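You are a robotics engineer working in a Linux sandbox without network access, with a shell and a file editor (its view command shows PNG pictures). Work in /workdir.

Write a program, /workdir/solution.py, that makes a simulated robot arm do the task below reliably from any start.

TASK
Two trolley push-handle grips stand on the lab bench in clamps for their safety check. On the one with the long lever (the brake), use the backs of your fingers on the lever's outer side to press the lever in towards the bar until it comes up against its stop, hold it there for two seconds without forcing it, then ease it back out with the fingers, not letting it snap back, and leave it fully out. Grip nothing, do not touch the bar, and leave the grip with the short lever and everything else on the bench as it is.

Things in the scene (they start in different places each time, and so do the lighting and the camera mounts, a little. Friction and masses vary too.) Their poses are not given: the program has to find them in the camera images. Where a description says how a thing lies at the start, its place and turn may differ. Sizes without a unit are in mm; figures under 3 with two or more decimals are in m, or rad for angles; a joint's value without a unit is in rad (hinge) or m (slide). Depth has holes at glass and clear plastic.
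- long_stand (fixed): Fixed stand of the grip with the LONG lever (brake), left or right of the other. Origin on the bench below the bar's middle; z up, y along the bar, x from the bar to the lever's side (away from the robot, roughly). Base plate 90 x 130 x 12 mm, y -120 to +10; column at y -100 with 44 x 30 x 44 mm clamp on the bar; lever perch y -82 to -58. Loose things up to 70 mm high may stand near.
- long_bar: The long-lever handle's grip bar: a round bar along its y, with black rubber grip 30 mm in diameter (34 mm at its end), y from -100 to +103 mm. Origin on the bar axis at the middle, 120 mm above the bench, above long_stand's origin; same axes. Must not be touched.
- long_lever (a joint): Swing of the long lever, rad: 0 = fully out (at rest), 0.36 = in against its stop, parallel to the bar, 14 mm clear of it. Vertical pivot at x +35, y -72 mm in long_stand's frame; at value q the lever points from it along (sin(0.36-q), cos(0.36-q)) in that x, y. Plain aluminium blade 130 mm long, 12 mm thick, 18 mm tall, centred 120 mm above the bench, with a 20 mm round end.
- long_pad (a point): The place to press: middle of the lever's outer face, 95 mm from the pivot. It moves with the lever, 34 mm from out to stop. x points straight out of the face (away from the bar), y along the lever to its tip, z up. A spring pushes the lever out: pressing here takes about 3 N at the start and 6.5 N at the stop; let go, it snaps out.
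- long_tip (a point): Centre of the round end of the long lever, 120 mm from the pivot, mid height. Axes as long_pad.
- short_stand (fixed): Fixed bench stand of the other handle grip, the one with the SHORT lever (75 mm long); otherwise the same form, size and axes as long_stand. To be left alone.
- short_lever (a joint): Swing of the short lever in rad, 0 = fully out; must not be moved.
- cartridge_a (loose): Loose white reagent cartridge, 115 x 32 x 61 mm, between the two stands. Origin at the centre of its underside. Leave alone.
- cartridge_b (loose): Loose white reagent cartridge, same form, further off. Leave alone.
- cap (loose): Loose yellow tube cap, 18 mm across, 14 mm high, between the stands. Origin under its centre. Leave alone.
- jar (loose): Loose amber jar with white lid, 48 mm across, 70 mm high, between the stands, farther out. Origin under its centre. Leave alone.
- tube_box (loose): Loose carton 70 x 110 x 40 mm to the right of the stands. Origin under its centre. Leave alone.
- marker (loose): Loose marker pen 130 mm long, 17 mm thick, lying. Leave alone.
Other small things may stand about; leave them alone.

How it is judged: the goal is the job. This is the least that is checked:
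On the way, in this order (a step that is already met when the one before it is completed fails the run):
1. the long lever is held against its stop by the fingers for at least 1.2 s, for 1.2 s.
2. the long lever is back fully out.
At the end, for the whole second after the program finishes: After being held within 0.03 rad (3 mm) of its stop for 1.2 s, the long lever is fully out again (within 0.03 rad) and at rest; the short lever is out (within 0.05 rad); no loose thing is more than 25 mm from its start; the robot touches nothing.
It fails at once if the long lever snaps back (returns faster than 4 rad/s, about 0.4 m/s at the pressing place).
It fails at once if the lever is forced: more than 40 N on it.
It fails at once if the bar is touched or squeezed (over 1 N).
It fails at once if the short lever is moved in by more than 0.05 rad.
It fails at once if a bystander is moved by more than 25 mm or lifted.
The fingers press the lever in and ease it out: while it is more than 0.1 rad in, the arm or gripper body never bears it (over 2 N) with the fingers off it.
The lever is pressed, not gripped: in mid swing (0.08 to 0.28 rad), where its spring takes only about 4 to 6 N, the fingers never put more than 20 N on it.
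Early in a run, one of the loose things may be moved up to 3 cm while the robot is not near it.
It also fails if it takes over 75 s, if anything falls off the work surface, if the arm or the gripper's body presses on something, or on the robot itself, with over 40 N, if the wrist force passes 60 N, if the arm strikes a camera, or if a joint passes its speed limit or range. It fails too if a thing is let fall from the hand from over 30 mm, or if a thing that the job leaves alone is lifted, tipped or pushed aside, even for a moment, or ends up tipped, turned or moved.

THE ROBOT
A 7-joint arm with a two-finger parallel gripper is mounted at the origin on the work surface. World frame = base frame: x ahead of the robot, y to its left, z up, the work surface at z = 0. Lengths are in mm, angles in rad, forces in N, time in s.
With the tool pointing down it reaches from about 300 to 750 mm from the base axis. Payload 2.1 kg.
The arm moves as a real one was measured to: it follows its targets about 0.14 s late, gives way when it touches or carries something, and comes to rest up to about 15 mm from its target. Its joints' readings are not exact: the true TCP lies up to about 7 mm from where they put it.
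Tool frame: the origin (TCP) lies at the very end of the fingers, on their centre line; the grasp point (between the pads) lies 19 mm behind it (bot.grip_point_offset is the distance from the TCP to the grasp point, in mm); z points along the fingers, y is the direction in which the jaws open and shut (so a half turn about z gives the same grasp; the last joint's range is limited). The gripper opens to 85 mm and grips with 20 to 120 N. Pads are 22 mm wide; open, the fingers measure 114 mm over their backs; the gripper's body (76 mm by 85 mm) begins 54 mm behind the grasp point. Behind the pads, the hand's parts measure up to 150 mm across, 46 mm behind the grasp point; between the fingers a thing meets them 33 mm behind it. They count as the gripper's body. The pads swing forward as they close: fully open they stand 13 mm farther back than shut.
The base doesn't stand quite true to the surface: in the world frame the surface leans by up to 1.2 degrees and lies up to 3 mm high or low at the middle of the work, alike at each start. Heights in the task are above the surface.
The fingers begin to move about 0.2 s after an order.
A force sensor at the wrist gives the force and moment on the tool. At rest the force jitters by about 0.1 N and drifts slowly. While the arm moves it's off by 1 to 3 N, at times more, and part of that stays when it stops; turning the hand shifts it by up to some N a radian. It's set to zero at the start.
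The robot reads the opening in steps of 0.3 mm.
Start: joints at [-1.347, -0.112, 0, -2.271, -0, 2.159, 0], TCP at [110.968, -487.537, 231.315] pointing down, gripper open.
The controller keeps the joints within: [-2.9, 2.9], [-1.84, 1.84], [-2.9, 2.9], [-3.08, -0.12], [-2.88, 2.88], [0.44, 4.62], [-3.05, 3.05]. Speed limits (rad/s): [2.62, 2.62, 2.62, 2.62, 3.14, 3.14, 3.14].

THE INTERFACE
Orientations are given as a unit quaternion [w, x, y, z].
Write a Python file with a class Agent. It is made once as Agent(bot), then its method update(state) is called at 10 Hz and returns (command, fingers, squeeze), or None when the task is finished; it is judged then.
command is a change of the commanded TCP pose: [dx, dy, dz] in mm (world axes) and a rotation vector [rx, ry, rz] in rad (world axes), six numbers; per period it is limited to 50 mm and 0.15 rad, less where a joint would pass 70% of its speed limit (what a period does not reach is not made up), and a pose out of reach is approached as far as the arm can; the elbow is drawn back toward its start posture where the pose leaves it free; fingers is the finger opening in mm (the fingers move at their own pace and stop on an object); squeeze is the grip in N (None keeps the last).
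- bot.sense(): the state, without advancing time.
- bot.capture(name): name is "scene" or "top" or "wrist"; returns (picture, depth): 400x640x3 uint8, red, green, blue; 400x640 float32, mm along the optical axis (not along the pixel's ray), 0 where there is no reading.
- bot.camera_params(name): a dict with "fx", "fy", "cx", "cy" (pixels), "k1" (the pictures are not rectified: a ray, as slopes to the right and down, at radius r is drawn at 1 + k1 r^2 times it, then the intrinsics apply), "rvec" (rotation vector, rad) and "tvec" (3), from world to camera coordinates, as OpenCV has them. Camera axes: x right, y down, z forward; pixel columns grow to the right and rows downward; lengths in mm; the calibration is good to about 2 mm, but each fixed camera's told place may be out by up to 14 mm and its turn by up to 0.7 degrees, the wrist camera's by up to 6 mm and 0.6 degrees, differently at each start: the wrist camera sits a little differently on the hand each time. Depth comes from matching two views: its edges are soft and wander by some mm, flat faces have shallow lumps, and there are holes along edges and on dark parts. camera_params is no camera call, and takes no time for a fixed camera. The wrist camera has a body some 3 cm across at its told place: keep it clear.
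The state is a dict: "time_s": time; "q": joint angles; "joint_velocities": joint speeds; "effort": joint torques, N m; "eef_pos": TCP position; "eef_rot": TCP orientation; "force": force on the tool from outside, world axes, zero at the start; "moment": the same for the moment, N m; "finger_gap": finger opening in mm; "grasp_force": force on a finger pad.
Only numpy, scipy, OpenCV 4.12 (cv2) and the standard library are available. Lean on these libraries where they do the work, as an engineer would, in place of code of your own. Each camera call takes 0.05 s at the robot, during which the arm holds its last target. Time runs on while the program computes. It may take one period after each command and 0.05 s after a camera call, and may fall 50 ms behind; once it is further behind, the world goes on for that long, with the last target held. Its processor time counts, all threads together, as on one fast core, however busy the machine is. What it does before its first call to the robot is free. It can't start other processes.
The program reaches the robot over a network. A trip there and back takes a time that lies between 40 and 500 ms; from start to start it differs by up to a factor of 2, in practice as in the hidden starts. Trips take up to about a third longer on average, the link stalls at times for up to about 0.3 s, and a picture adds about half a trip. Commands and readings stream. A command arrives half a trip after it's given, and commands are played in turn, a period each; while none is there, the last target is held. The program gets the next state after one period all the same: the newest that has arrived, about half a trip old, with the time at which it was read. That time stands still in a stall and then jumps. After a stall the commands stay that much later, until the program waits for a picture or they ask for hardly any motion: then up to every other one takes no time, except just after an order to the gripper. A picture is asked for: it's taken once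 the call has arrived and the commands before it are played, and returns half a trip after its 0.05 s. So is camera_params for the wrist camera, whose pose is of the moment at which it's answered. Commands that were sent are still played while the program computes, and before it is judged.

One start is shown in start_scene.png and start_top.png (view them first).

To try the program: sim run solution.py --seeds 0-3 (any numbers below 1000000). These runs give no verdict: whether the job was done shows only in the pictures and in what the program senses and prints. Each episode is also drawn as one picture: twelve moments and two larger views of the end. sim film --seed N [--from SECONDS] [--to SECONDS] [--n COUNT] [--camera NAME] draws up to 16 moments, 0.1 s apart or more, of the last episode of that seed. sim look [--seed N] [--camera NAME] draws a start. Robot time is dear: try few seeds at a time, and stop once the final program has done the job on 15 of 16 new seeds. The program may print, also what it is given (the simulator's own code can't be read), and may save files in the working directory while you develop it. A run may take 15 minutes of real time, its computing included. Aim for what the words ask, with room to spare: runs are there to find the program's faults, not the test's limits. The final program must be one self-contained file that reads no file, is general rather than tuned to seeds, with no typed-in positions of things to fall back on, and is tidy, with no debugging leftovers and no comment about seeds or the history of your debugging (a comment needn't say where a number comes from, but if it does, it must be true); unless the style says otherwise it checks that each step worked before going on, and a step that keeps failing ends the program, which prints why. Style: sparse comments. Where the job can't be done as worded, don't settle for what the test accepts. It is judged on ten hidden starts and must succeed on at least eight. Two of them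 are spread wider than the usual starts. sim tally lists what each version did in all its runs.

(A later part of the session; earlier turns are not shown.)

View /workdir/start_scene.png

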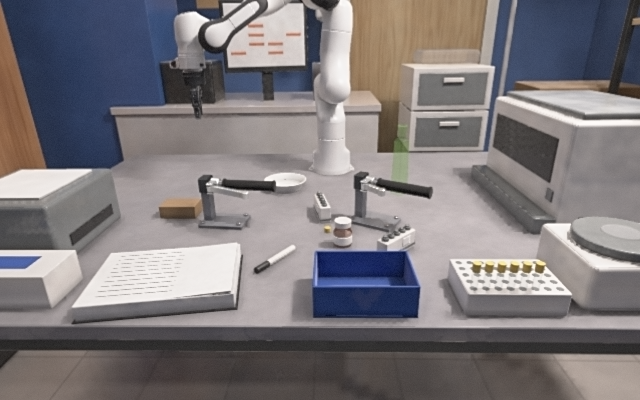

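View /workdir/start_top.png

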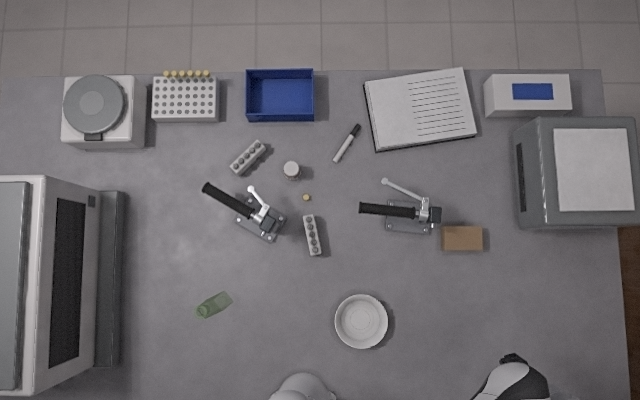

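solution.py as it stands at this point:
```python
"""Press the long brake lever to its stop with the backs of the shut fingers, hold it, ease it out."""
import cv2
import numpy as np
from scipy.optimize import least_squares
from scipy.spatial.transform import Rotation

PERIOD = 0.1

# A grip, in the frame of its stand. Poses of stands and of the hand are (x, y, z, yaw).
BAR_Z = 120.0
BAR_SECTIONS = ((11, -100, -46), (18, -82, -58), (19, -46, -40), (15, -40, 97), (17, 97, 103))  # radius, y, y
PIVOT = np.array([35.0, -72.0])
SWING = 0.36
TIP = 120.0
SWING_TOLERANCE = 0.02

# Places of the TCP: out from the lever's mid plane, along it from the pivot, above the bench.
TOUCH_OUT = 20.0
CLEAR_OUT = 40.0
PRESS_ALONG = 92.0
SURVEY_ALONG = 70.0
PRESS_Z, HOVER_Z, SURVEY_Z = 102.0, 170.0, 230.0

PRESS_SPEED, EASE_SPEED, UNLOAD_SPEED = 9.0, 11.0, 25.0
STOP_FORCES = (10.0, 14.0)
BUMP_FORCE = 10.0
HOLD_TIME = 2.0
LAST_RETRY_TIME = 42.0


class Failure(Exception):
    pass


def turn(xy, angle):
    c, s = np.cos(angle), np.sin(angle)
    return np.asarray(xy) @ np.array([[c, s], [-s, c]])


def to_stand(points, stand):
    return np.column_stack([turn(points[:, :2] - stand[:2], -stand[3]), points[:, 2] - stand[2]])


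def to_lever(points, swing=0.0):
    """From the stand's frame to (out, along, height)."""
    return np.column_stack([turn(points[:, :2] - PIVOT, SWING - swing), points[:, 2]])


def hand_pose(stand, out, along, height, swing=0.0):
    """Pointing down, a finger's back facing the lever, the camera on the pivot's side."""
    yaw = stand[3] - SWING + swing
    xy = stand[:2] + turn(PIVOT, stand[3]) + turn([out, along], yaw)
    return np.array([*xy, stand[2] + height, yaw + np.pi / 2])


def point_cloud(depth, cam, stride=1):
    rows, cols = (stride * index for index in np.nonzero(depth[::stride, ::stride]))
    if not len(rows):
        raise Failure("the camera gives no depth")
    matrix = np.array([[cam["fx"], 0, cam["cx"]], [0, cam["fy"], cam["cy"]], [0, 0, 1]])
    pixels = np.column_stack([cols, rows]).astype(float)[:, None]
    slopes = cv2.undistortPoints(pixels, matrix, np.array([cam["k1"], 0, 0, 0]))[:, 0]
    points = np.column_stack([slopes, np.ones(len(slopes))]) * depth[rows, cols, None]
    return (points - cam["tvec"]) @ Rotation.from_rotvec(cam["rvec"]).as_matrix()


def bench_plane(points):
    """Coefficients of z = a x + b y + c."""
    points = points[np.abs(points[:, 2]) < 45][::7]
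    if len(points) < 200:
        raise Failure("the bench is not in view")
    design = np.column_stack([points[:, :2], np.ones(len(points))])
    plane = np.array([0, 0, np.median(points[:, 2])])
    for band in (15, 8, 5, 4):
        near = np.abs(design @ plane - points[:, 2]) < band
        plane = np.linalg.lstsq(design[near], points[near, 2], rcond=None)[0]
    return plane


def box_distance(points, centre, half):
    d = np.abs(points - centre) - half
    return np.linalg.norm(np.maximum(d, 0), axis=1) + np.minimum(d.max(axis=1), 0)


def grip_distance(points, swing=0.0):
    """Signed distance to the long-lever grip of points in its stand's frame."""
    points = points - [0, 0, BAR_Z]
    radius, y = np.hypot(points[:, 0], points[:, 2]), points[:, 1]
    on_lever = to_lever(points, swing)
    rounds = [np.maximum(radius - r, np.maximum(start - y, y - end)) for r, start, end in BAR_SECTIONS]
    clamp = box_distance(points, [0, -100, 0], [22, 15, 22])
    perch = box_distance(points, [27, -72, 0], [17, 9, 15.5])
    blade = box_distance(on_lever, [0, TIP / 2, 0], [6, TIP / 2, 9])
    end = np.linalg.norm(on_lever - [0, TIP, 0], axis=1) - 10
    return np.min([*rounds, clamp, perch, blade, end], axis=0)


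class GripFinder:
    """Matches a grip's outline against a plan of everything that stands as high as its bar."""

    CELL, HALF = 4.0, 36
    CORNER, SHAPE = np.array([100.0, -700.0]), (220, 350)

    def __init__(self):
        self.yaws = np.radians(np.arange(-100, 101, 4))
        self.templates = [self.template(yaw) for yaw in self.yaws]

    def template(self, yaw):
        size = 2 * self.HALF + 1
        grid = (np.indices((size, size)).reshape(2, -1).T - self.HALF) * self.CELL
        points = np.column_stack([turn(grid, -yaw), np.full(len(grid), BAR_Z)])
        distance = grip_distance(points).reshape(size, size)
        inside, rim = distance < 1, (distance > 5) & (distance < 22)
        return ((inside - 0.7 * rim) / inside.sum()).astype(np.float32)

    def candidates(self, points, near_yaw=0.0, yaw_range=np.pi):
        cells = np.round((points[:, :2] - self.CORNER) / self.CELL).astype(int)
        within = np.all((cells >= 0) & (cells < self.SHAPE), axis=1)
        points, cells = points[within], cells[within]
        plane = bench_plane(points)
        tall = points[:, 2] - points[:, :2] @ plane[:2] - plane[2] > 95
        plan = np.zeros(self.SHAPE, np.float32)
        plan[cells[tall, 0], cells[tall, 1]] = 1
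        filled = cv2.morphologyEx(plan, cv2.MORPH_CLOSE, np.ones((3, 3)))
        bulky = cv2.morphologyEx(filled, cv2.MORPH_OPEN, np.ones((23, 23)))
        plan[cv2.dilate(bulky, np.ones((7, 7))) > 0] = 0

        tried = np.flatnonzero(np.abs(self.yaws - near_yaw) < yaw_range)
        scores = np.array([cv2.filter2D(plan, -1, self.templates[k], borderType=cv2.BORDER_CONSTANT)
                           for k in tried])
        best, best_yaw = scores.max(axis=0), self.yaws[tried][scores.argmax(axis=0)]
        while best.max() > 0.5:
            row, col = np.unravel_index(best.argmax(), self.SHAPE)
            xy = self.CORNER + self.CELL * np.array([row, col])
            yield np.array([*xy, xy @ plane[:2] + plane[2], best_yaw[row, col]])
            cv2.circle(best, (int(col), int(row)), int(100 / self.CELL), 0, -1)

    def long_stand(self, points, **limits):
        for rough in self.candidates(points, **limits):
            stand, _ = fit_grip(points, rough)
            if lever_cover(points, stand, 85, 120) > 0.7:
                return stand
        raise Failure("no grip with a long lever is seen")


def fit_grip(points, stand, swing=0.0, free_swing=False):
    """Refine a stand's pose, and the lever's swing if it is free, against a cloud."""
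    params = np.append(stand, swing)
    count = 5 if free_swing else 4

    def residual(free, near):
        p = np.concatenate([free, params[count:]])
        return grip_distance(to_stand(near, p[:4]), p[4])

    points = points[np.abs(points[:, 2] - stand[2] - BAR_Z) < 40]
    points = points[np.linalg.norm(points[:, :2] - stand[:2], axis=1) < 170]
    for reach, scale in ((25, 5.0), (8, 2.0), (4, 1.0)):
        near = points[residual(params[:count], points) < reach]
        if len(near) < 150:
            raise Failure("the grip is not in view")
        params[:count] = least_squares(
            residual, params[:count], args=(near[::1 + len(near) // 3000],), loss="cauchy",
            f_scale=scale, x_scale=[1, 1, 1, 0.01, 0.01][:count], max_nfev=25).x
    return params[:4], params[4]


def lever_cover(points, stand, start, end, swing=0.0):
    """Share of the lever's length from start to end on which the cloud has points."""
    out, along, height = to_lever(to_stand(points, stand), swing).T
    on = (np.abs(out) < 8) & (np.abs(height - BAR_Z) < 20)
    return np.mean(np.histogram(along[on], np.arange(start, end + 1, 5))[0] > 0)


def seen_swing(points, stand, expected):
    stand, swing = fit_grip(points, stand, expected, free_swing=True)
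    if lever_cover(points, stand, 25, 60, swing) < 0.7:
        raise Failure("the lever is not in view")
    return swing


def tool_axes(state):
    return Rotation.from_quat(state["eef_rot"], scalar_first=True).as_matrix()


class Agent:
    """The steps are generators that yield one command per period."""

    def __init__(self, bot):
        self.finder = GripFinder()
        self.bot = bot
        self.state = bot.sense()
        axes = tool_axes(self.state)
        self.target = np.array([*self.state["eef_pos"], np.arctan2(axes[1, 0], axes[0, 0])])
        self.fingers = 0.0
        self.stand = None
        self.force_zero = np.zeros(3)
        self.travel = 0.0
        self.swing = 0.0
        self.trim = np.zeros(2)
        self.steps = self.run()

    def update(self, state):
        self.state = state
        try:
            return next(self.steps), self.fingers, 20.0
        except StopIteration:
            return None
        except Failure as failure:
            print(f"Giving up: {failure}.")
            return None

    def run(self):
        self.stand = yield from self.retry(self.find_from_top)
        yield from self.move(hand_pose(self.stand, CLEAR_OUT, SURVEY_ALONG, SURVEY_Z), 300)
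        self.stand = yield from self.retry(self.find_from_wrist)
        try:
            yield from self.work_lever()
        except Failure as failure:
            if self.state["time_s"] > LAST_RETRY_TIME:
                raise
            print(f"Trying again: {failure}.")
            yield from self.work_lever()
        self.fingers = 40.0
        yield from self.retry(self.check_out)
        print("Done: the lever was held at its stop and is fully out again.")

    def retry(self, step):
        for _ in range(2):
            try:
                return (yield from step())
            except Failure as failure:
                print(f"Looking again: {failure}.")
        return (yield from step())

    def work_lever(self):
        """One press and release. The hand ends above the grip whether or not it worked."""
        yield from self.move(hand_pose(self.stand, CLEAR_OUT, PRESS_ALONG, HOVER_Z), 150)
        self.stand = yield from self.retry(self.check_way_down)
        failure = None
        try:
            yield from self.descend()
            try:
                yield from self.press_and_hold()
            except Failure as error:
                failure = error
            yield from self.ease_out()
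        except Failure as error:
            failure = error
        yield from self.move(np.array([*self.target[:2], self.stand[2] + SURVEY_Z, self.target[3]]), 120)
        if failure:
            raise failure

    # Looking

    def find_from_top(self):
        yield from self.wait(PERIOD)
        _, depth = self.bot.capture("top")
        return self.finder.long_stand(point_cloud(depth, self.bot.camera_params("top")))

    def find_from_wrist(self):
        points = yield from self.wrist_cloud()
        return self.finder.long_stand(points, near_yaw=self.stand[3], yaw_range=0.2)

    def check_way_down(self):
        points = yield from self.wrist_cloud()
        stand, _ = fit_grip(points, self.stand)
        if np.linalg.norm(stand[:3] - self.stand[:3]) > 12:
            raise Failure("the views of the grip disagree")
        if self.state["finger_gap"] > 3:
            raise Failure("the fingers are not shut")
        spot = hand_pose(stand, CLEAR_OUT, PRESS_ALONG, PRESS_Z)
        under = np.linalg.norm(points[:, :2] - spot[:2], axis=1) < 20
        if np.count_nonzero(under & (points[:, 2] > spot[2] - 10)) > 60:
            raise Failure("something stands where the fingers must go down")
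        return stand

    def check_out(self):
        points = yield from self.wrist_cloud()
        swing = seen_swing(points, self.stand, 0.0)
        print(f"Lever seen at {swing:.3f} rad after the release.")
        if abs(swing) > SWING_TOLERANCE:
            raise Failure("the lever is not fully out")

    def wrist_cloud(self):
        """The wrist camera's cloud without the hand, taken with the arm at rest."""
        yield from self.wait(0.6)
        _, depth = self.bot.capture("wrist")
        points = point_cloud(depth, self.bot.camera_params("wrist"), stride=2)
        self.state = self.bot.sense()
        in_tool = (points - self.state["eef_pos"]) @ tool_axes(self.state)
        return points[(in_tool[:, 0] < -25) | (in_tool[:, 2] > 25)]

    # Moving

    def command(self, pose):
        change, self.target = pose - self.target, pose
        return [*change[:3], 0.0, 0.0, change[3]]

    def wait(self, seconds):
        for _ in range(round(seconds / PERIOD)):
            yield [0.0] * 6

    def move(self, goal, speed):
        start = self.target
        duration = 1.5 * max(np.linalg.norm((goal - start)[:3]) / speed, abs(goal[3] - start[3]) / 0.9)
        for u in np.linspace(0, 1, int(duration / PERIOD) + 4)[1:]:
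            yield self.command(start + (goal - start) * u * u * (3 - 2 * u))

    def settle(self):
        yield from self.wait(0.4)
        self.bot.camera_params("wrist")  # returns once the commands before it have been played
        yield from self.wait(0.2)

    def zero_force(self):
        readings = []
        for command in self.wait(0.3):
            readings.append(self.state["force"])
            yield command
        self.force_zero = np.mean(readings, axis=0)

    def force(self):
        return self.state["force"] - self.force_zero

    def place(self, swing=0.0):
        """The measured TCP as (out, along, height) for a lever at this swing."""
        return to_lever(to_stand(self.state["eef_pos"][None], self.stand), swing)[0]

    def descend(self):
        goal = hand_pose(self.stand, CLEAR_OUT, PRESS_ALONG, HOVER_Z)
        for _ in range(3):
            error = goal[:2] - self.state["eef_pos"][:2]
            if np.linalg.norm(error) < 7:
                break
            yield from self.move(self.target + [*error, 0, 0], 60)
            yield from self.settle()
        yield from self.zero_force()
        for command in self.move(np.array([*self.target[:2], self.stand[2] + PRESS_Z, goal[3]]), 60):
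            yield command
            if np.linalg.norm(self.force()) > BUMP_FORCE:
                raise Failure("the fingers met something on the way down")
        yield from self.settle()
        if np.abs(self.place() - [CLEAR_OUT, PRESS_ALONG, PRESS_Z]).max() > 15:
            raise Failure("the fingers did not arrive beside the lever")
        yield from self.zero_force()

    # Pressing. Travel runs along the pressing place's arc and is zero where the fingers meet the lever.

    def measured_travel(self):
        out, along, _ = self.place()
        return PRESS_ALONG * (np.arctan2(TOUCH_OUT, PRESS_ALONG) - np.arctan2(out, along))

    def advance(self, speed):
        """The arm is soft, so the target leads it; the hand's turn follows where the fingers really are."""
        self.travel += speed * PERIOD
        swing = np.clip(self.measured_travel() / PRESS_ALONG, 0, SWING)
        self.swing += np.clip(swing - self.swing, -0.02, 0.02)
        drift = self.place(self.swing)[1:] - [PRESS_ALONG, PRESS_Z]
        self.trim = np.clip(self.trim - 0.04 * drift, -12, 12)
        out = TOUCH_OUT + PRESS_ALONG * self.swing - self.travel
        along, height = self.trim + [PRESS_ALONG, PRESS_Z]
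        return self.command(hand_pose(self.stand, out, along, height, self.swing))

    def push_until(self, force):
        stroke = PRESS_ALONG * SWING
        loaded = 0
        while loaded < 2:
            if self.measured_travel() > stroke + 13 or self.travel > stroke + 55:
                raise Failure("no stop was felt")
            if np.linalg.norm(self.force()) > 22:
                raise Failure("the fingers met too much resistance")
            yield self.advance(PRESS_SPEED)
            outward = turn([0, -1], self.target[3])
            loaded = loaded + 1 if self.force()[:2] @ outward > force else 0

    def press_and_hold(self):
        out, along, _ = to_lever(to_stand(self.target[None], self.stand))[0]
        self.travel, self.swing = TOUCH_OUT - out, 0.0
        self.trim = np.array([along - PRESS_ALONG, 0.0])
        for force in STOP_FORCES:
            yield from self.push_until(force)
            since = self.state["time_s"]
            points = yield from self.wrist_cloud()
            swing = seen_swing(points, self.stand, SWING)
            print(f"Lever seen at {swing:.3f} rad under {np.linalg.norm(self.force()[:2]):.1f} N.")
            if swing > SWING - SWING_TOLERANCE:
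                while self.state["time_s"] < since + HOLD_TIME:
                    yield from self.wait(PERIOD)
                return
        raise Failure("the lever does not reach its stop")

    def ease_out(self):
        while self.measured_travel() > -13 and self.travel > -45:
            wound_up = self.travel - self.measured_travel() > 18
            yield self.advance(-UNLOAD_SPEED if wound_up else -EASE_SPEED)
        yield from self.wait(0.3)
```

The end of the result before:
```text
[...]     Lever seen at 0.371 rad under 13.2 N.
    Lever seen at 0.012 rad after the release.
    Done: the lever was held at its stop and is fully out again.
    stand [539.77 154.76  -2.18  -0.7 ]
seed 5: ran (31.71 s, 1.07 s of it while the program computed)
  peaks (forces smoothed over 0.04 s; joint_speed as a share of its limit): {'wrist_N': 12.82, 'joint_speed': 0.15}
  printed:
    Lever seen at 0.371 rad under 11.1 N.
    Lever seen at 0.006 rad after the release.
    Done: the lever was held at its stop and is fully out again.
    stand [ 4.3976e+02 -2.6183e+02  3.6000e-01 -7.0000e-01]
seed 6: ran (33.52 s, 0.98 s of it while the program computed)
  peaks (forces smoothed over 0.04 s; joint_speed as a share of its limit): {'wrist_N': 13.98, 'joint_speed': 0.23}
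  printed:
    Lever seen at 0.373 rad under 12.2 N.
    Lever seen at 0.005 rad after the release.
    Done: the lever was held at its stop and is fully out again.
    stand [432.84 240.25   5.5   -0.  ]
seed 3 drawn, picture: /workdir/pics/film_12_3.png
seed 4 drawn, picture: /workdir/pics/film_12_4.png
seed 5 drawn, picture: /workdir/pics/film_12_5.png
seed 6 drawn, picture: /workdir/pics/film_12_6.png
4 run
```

```bash
cd /workdir; cat > t6.py <<'E'
import pickle,glob,numpy as np,sys,os
np.set_printoptions(suppress=True,linewidth=150,precision=1)
for n,fn in enumerate(sorted(glob.glob('data/d*.pk'),key=os.path.getmtime)):
    log,p=pickle.load(open(fn,'rb'))
    L=[l for l in log if l[1] in('press','ease')];A=np.array([(l[0],)+l[2:] for l in L])
    if len(sys.argv)>1 and n==int(sys.argv[1]):
        for l in [l for l in log if l[1]][::4]:print(l[1],np.array((l[0],)+l[2:]))
    mid=(A[:,2]>7)&(A[:,2]<26);top=A[:,2].max();at=A[A[:,2]>top-1,0];dt=np.diff(A[:,0]);v=(np.diff(A[:,2])/np.maximum(dt,.05))
    print(fn[5:],'stop %.1f dwell %.1f along %.0f-%.0f z %.0f-%.0f Fmid %.1f Fz %.1f vback %.0f end %.0f'%(top,np.ptp(at),A[:,4].min(),A[:,4].max(),A[:,5].min(),A[:,5].max(),np.linalg.norm(A[mid,6:9],axis=1).max(),abs(A[:,8]).max(),v.min(),A[-1,2]))
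E
python3 t6.py 1; sim film --seed 4 --from 15 --to 30 --n 12 --camera wrist
```

```text
d433_240.pk stop 31.9 dwell 3.3 along 88-95 z 96-108 Fmid 9.7 Fz 9.2 vback -11 end -15
press [ 10.2 -19.5 -19.3  41.   90.8 102.4   0.1   0.2  -0.3   0.4  -0. ]
press [ 10.6 -15.9 -18.6  40.4  91.4 102.   -0.1   0.   -0.2   0.6  -0.1]
press [ 11.  -12.3 -16.2  38.   92.4  99.8   0.2  -0.1   0.    0.6   0.2]
press [ 11.4  -8.7 -14.2  35.9  93.1  97.8  -0.2   0.3  -0.6   0.5   0.7]
press [ 11.8  -5.1 -12.1  33.8  93.8  95.9  -0.3  -0.6  -0.2   0.2   1.6]
press [12.2 -1.5 -9.4 30.7 93.8 96.4  0.2  0.3 -0.  -0.1  2.6]
press [12.6  2.1 -6.3 27.1 93.4 97.5  0.1 -0.1 -0.4 -0.3  3.3]
press [13.   5.7 -3.  23.4 93.2 98.3 -0.2 -0.4 -0.3 -0.5  4. ]
press [13.4  9.3 -1.4 21.8 93.1 98.7  1.6  0.1 -1.  -0.7  4.5]
press [13.8 12.9 -1.4 21.8 93.2 98.8  3.3  0.1 -2.2 -0.9  5. ]
press [14.2 16.5  0.5 20.3 93.2 98.8  3.3  0.5 -2.1 -1.1  5.6]
press [14.6 20.1  3.1 20.2 92.8 98.8  3.9  0.5 -2.7 -1.2  6.1]
press [15.  23.7  6.2 20.1 92.4 98.9  4.2  0.6 -2.7 -1.3  6.6]
press [15.4 27.3  8.8 20.1 92.3 98.9  4.9  0.4 -3.8 -1.4  7.1]
press [15.8 30.9 11.7 20.1 92.3 98.9  5.4  0.7 -4.2 -1.4  7.6]
press [16.2 34.5 14.4 20.  92.2 98.9  5.9  0.6 -4.5 -1.5  8.1]
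press [16.6 38.1 17.4 20.  92.1 98.9  6.2  1.4 -5.5 -1.5  8.6]
press [17.  41.7 20.3 20.  92.  98.9  6.8  1.6 -4.5 -1.5  9.1]
press [17.4 45.3 23.2 20.  91.9 98.9  6.9  1.3 -5.2 -1.5  9.6]
press [17.8 48.9 26.3 20.  91.8 98.9  7.1  1.3 -6.7 -1.4 10.1]
press [18.2 52.5 29.3 19.9 91.7 98.9  7.8  1.1 -6.  -1.4 10.6]
press [18.6 55.2 29.7 20.  92.1 99.  10.3  1.5 -7.9 -1.4 10.9]
press [19.  55.2 29.7 20.  92.2 99.  11.   0.7 -8.2 -1.4 10.9]
press [19.8 55.2 29.7 20.  92.2 99.  10.9  0.7 -8.  -1.4 10.9]
press [20.2 55.2 29.7 20.  92.2 99.  11.1  0.6 -7.9 -1.4 10.9]
ease [20.6 52.7 29.7 20.  92.2 99.  11.   0.3 -8.  -1.4 11.1]
ease [21.  44.1 29.7 20.  92.2 99.  10.6  1.4 -7.6 -1.4 11.5]
ease [21.4 39.7 29.3 20.  92.2 99.3  8.   1.2 -6.  -1.5 12. ]
ease [ 21.8  35.3  26.3  20.1  92.2 101.8   7.5   2.5  -5.2  -1.5  12. ]
ease [ 22.2  30.9  23.9  20.   91.8 104.5   6.5   2.4  -5.4  -1.5  11.7]
ease [ 22.6  26.5  21.4  19.8  91.1 106.9   6.3   1.7  -4.9  -1.4  11.1]
ease [ 23.   22.1  18.5  19.7  90.8 108.2   5.9   1.9  -4.4  -1.2  10.2]
ease [ 23.4  17.7  14.8  19.8  91.  108.2   5.7   2.1  -3.8  -1.    9.2]
ease [ 23.8  13.3  11.   19.8  91.1 108.3   4.4   1.7  -3.4  -0.9   8.2]
ease [ 24.2   8.9   7.1  19.8  91.3 108.3   3.5   1.5  -2.6  -0.8   7.2]
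ease [ 24.6   4.5   3.2  19.9  91.4 108.3   3.5   1.9  -2.3  -0.7   6.2]
ease [ 25.    0.1  -0.5  20.4  91.3 108.3   2.9   1.5  -0.8  -0.6   5.2]
ease [ 25.4  -4.3  -2.4  22.2  90.8 108.2   1.3   1.    0.2  -0.4   4.2]
ease [ 25.8  -8.7  -2.7  22.3  89.6 106.4  -0.1  -0.3  -0.5  -0.1   3.3]
ease [ 26.2 -13.1  -5.2  25.   90.2 104.4  -0.3   0.3  -0.4   0.2   2.8]
ease [ 26.6 -17.5  -8.7  29.1  91.3 104.2  -0.3   0.2  -0.7   0.4   2.5]
ease [ 27.  -21.9 -12.   33.   92.1 103.8  -0.1   0.4  -0.4   0.5   2.2]
ease [ 27.4 -23.  -15.7  37.3  92.2 103.5  -0.2   0.2  -0.5   0.4   2.1]
up [ 27.8 -23.  -16.6  38.4  92.3 103.6  -0.4  -0.3  -0.6   0.4   2.1]
up [ 28.2 -23.  -19.5  42.9  94.6 115.8  -0.1   0.7  -0.7   0.4   2.1]
up [ 28.6 -23.  -20.4  44.4  95.4 155.2  -0.8  -0.9  -0.7   0.4   2.1]
up [ 29.  -23.  -20.2  44.   95.2 195.9  -0.4  -0.6  -0.5   0.4   2.1]
up [ 29.4 -23.  -20.3  44.2  95.2 220.2  -0.6  -0.4  -0.5   0.4   2.1]
up [ 29.8 -23.  -20.4  44.3  95.1 222.1  -0.1  -0.5  -0.3   0.4   2.1]
d440_-262.pk stop 29.7 dwell 3.3 along 89-94 z 96-108 Fmid 9.7 Fz 8.2 vback -10 end -16
d540_155.pk stop 33.4 dwell 3.4 along 84-96 z 97-108 Fmid 9.8 Fz 7.2 vback -12 end -15
d530_-300.pk stop 33.3 dwell 4.1 along 89-96 z 95-108 Fmid 8.3 Fz 7.0 vback -11 end -15
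picture: /workdir/pics/part_0_4.png
```

View /workdir/pics/part_0_4.png

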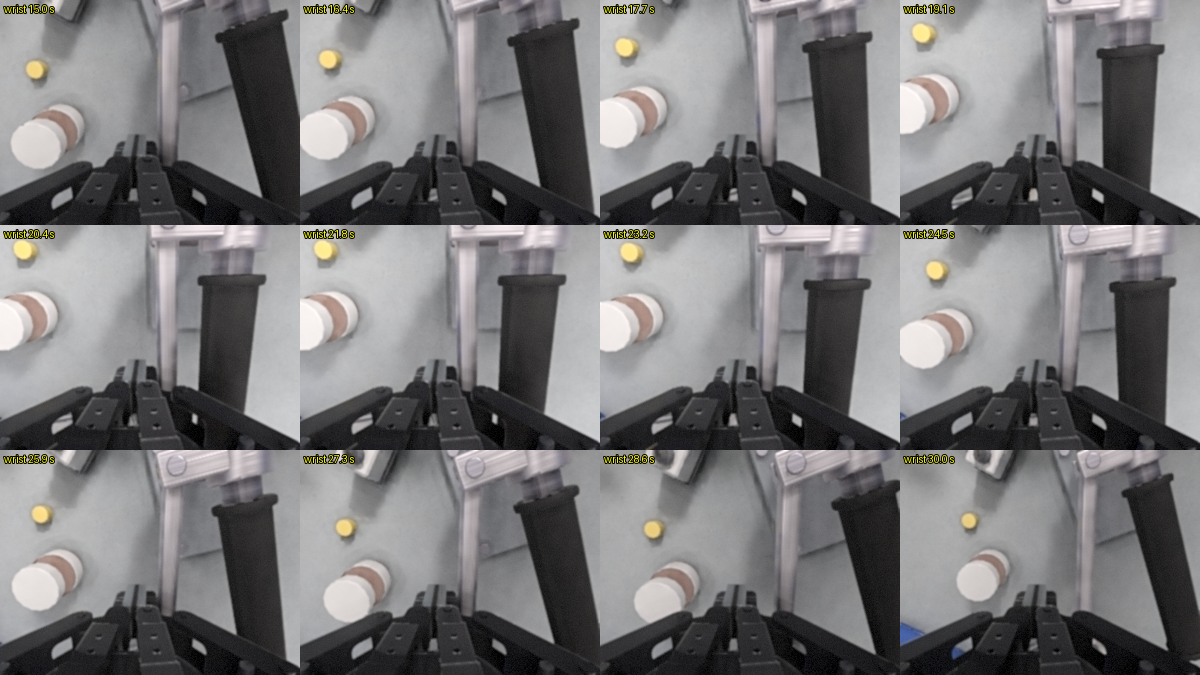

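```bash
cd /workdir; python3 - <<'E'
s=open('/workdir/solution.py').read()
def rep(a,b):
    global s
    assert s.count(a)==1,a
    s=s.replace(a,b)
rep("""        drift = self.place(self.swing)[1:] - [PRESS_ALONG, PRESS_Z]
        self.trim = np.clip(self.trim - 0.04 * drift, -12, 12)
""","""        if self.measured_travel() < 0:  # on the lever, trimming would only drag at it
            drift = self.place(self.swing)[1:] - [PRESS_ALONG, PRESS_Z]
            self.trim = np.clip(self.trim - 0.03 * drift, -10, 10)
""")
a=s.index("    def push_until");b=s.index("    def press_and_hold")
s=s[:a]+'''    def push_until(self, force):
        """Press on until the fingers stand still although they bear this force."""
        stroke = PRESS_ALONG * SWING
        reached, reached_at = self.measured_travel(), self.state["time_s"]
        while True:
            yield self.advance(PRESS_SPEED)
            if self.measured_travel() > reached + 0.6:
                reached, reached_at = self.measured_travel(), self.state["time_s"]
            push = self.force()[:2] @ turn([0, -1], self.target[3])
            if push > force and self.state["time_s"] - reached_at > 0.25:
                return
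            if reached > stroke + 13 or self.travel > stroke + 55:
                raise Failure("no stop was felt")
            if np.linalg.norm(self.force()) > MAX_FORCE:
                raise Failure("the fingers met too much resistance")

'''+s[b:]
rep("SWING_TOLERANCE = 0.02\n","STOP_TOLERANCE, OUT_TOLERANCE = 0.01, 0.025\n")
rep("abs(swing) > SWING_TOLERANCE","abs(swing) > OUT_TOLERANCE")
rep("SWING - SWING_TOLERANCE","SWING - STOP_TOLERANCE")
rep("STOP_FORCES = (10.0, 14.0)\nBUMP_FORCE = 10.0\n","STOP_FORCES = (10.0, 13.0)\nBUMP_FORCE, MAX_FORCE = 10.0, 20.0\n")
rep("# radius, y, y","# radius, from y, to y")
open('/workdir/solution.py','w').write(s)
E
rm data/d*.pk; cat solution.py dev_tail.py > dev.py; sim run dev.py --seeds 10-13 | grep -v drawn; python3 t6.py
```

```text
seed 10: ran (35.47 s, 0.95 s of it while the program computed)
  peaks (forces smoothed over 0.04 s; joint_speed as a share of its limit): {'wrist_N': 11.05, 'joint_speed': 0.17}
  printed:
    Lever seen at 0.367 rad under 11.4 N.
    Lever seen at 0.006 rad after the release.
    Done: the lever was held at its stop and is fully out again.
    stand [ 4.8770e+02 -3.0133e+02  4.4000e-01 -1.8000e-01]
seed 11: ran (33.72 s, 0.97 s of it while the program computed)
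  peaks (forces smoothed over 0.04 s; joint_speed as a share of its limit): {'wrist_N': 12.42, 'joint_speed': 0.2}
  printed:
    Lever seen at 0.374 rad under 10.8 N.
    Lever seen at 0.012 rad after the release.
    Done: the lever was held at its stop and is fully out again.
    stand [ 5.5056e+02  2.3944e+02  1.1600e+00 -5.5000e-01]
seed 12: ran (34.48 s, 0.92 s of it while the program computed)
  peaks (forces smoothed over 0.04 s; joint_speed as a share of its limit): {'wrist_N': 11.55, 'joint_speed': 0.14}
  printed:
    Lever seen at 0.369 rad under 11.1 N.
    Lever seen at 0.006 rad after the release.
    Done: the lever was held at its stop and is fully out again.
    stand [ 5.3612e+02 -1.2309e+02  7.0500e+00  1.0000e-01]
seed 13: ran (34.28 s, 0.88 s of it while the program computed)
  peaks (forces smoothed over 0.04 s; joint_speed as a share of its limit): {'wrist_N': 11.9, 'joint_speed': 0.15}
  printed:
    Lever seen at 0.373 rad under 11.0 N.
    Lever seen at 0.006 rad after the release.
    Done: the lever was held at its stop and is fully out again.
    stand [ 4.9158e+02 -1.5238e+02  7.3700e+00  1.8000e-01]
4 run
d492_-152.pk stop 29.4 dwell 4.1 along 90-93 z 95-106 Fmid 8.2 Fz 7.1 vback -11 end -16
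d536_-123.pk stop 32.9 dwell 4.4 along 90-92 z 95-105 Fmid 8.1 Fz 6.5 vback -11 end -15
d551_239.pk stop 34.0 dwell 4.1 along 86-97 z 96-104 Fmid 6.6 Fz 4.2 vback -12 end -15
d488_-301.pk stop 37.8 dwell 4.7 along 90-93 z 95-105 Fmid 7.5 Fz 6.0 vback -11 end -16
```

```bash
cd /workdir; sim run solution.py --seeds 100-107 | cut -c1-170 | sed 's/peaks (.*limit)//'
```

```text
seed 100: ran (34.15 s, 0.97 s of it while the program computed)
  : {'wrist_N': 12.53, 'joint_speed': 0.18}
  printed:
    Lever seen at 0.369 rad under 11.4 N.
    Lever seen at 0.006 rad after the release.
    Done: the lever was held at its stop and is fully out again.
seed 101: ran (34.01 s, 0.92 s of it while the program computed)
  : {'wrist_N': 10.13, 'joint_speed': 0.16}
  printed:
    Lever seen at 0.365 rad under 10.4 N.
    Lever seen at 0.001 rad after the release.
    Done: the lever was held at its stop and is fully out again.
seed 102: ran (35.08 s, 0.88 s of it while the program computed)
  : {'wrist_N': 12.02, 'joint_speed': 0.22}
  printed:
    Lever seen at 0.369 rad under 11.3 N.
    Lever seen at 0.010 rad after the release.
    Done: the lever was held at its stop and is fully out again.
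seed 103: ran (34.63 s, 0.96 s of it while the program computed)
  : {'wrist_N': 13.85, 'joint_speed': 0.23}
  printed:
    Lever seen at 0.374 rad under 12.3 N.
    Lever seen at 0.008 rad after the release.
    Done: the lever was held at its stop and is fully out again.
seed 104: ran (34.33 s, 0.97 s of it while the program computed)
  : {'wrist_N': 12.12, 'joint_speed': 0.21}
  printed:
    Lever seen at 0.362 rad under 11.3 N.
    Lever seen at 0.004 rad after the release.
    Done: the lever was held at its stop and is fully out again.
seed 105: ran (33.12 s, 0.97 s of it while the program computed)
  : {'wrist_N': 12.23, 'joint_speed': 0.19}
  printed:
    Lever seen at 0.374 rad under 12.0 N.
    Lever seen at 0.005 rad after the release.
    Done: the lever was held at its stop and is fully out again.
seed 106: ran (35.64 s, 0.91 s of it while the program computed)
  : {'wrist_N': 13.39, 'joint_speed': 0.14}
  printed:
    Lever seen at 0.370 rad under 13.1 N.
    Lever seen at 0.001 rad after the release.
    Done: the lever was held at its stop and is fully out again.
seed 107: ran (35.58 s, 0.93 s of it while the program computed)
  : {'wrist_N': 13.43, 'joint_speed': 0.21}
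  printed:
    Lever seen at 0.371 rad under 11.3 N.
    Lever seen at 0.005 rad after the release.
    Done: the lever was held at its stop and is fully out again.
seed 100 drawn, picture: /workdir/pics/film_24_100.png
seed 101 drawn, picture: /workdir/pics/film_24_101.png
seed 102 drawn, picture: /workdir/pics/film_24_102.png
seed 103 drawn, picture: /workdir/pics/film_24_103.png
seed 104 drawn, picture: /workdir/pics/film_24_104.png
seed 105 drawn, picture: /workdir/pics/film_24_105.png
seed 106 drawn, picture: /workdir/pics/film_24_106.png
seed 107 drawn, picture: /workdir/pics/film_24_107.png
8 run
```

```bash
cd /workdir; sim run solution.py --seeds 108-115 | cut -c1-170 | sed 's/peaks (.*limit)//'; sim tally
```

View /workdir/pics/film_24_103.png

```text
seed 108: ran (34.48 s, 0.9 s of it while the program computed)
  : {'wrist_N': 11.54, 'joint_speed': 0.19}
  printed:
    Lever seen at 0.367 rad under 11.4 N.
    Lever seen at 0.002 rad after the release.
    Done: the lever was held at its stop and is fully out again.
seed 109: ran (32.13 s, 0.93 s of it while the program computed)
  : {'wrist_N': 11.84, 'joint_speed': 0.23}
  printed:
    Lever seen at 0.376 rad under 11.5 N.
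    Lever seen at 0.010 rad after the release.
    Done: the lever was held at its stop and is fully out again.
seed 110: ran (35.56 s, 0.96 s of it while the program computed)
  : {'wrist_N': 13.83, 'joint_speed': 0.16}
  printed:
    Lever seen at 0.372 rad under 11.0 N.
    Lever seen at 0.006 rad after the release.
    Done: the lever was held at its stop and is fully out again.
seed 111: ran (35.25 s, 0.94 s of it while the program computed)
  : {'wrist_N': 12.85, 'joint_speed': 0.21}
  printed:
    Lever seen at 0.366 rad under 11.3 N.
    Lever seen at -0.002 rad after the release.
    Done: the lever was held at its stop and is fully out again.
seed 112: ran (34.37 s, 0.94 s of it while the program computed)
  : {'wrist_N': 12.13, 'joint_speed': 0.2}
  printed:
    Lever seen at 0.371 rad under 11.2 N.
    Lever seen at 0.006 rad after the release.
    Done: the lever was held at its stop and is fully out again.
seed 113: ran (32.39 s, 0.88 s of it while the program computed)
  : {'wrist_N': 12.2, 'joint_speed': 0.21}
  printed:
    Lever seen at 0.369 rad under 11.1 N.
    Lever seen at 0.012 rad after the release.
    Done: the lever was held at its stop and is fully out again.
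seed 114: ran (35.28 s, 0.95 s of it while the program computed)
  : {'wrist_N': 12.48, 'joint_speed': 0.18}
  printed:
    Lever seen at 0.367 rad under 11.0 N.
    Lever seen at 0.000 rad after the release.
    Done: the lever was held at its stop and is fully out again.
seed 115: ran (33.97 s, 0.91 s of it while the program computed)
  : {'wrist_N': 11.84, 'joint_speed': 0.18}
  printed:
    Lever seen at 0.373 rad under 11.5 N.
    Lever seen at 0.005 rad after the release.
    Done: the lever was held at its stop and is fully out again.
seed 108 drawn, picture: /workdir/pics/film_32_108.png
seed 109 drawn, picture: /workdir/pics/film_32_109.png
seed 110 drawn, picture: /workdir/pics/film_32_110.png
seed 111 drawn, picture: /workdir/pics/film_32_111.png
seed 112 drawn, picture: /workdir/pics/film_32_112.png
seed 113 drawn, picture: /workdir/pics/film_32_113.png
seed 114 drawn, picture: /workdir/pics/film_32_114.png
seed 115 drawn, picture: /workdir/pics/film_32_115.png
8 run
version 1, grab.py: 6 runs, on seeds 1-6; peak wrist force 0 N, highest fall 0 mm, largest shift of a thing to be left alone 0 mm
version 2, e1.py: 2 runs, on seeds 1-2; peak wrist force 13 N, highest fall 0 mm, largest shift of a thing to be left alone 0 mm
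version 3, dev.py: 4 runs, on seeds 3-6; peak wrist force 14 N, highest fall 0 mm, largest shift of a thing to be left alone 0 mm
version 4, dev.py: 4 runs, on seeds 10-13; peak wrist force 12 N, highest fall 0 mm, largest shift of a thing to be left alone 0 mm
version 5, solution.py as it stands: 16 runs, on seeds 100-115; peak wrist force 14 N, highest fall 0 mm, largest shift of a thing to be left alone 0 mm
```

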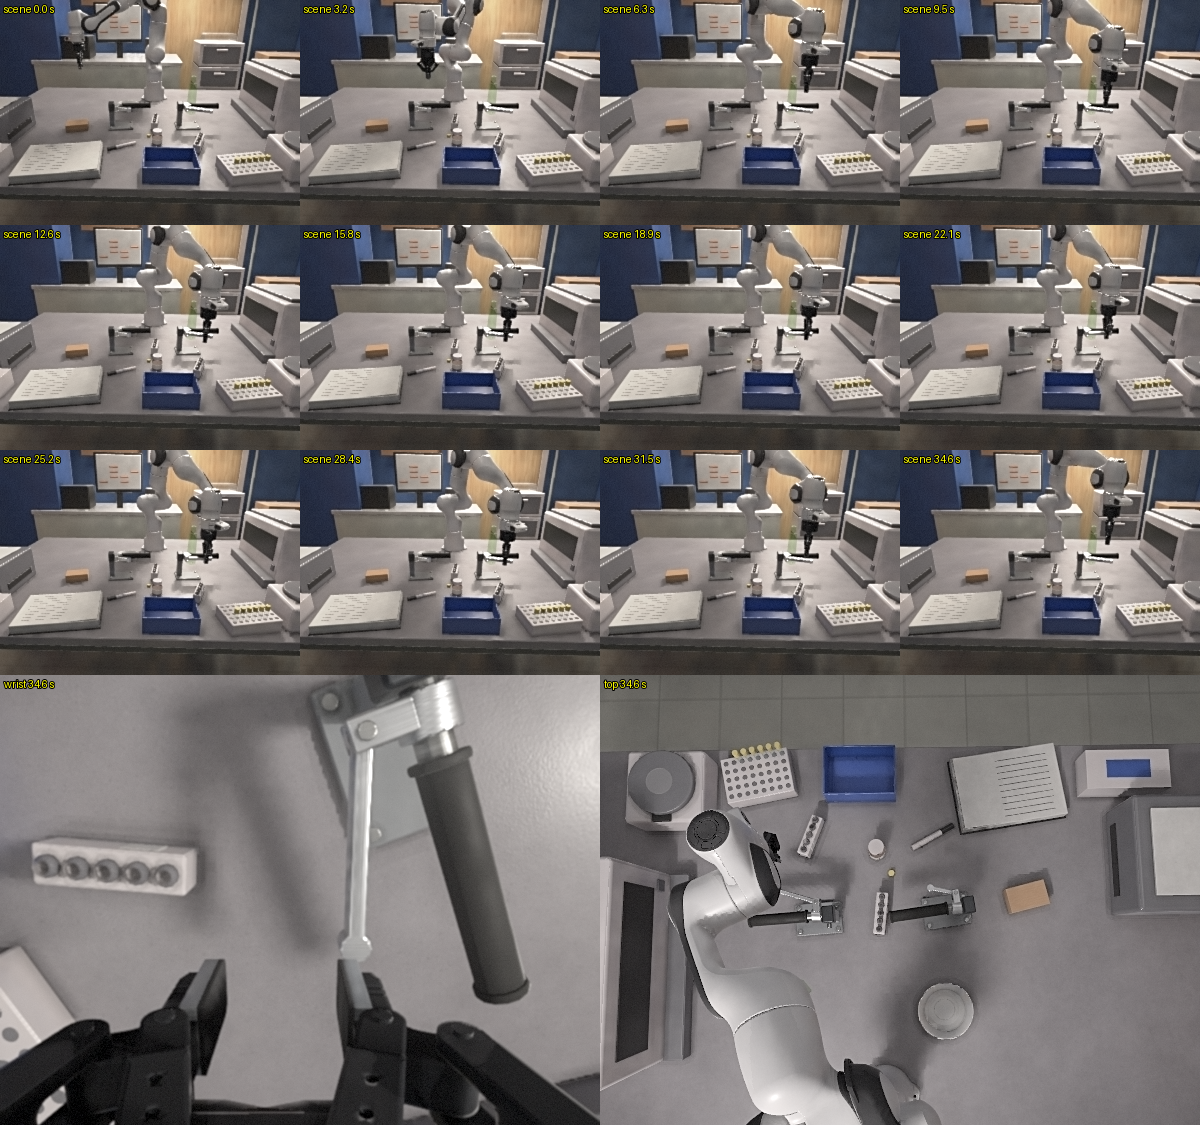

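```bash
cd /workdir; python3 -c "
import cv2,glob,numpy as np
I=[cv2.resize(cv2.imread(glob.glob(f'pics/film_*_{s}.png')[0])[675:,:600],(360,270)) for s in range(100,116)]
cv2.imwrite('m.png',np.vstack([np.hstack(I[i:i+4]) for i in range(0,16,4)]))"; grep -n '#' solution.py
```

View /workdir/m.png

```text
9:# A grip, in the frame of its stand. Poses of stands and of the hand are (x, y, z, yaw).
11:BAR_SECTIONS = ((11, -100, -46), (18, -82, -58), (19, -46, -40), (15, -40, 97), (17, 97, 103))  # radius, from y, to y
17:# Places of the TCP: out from the lever's mid plane, along it from the pivot, above the bench.
253:    # Looking
293:    # Moving
311:        self.bot.camera_params("wrist")  # returns once the commands before it have been played
346:    # Pressing. Travel runs along the pressing place's arc and is zero where the fingers meet the lever.
357:        if self.measured_travel() < 0:  # on the lever, trimming would only drag at it
```

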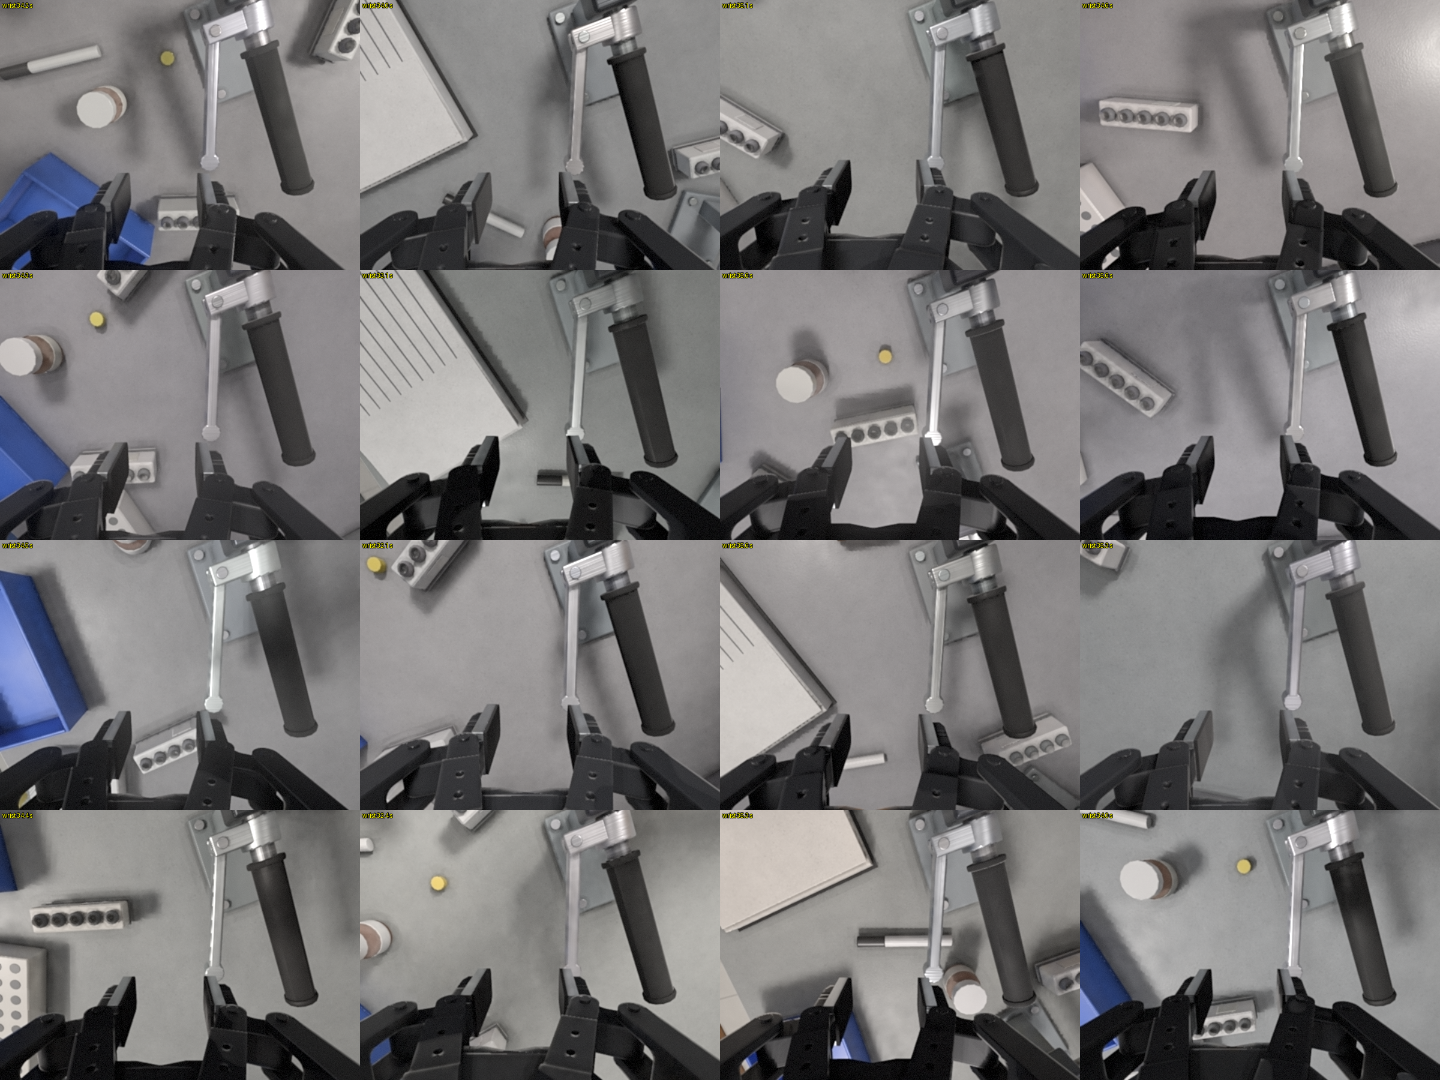

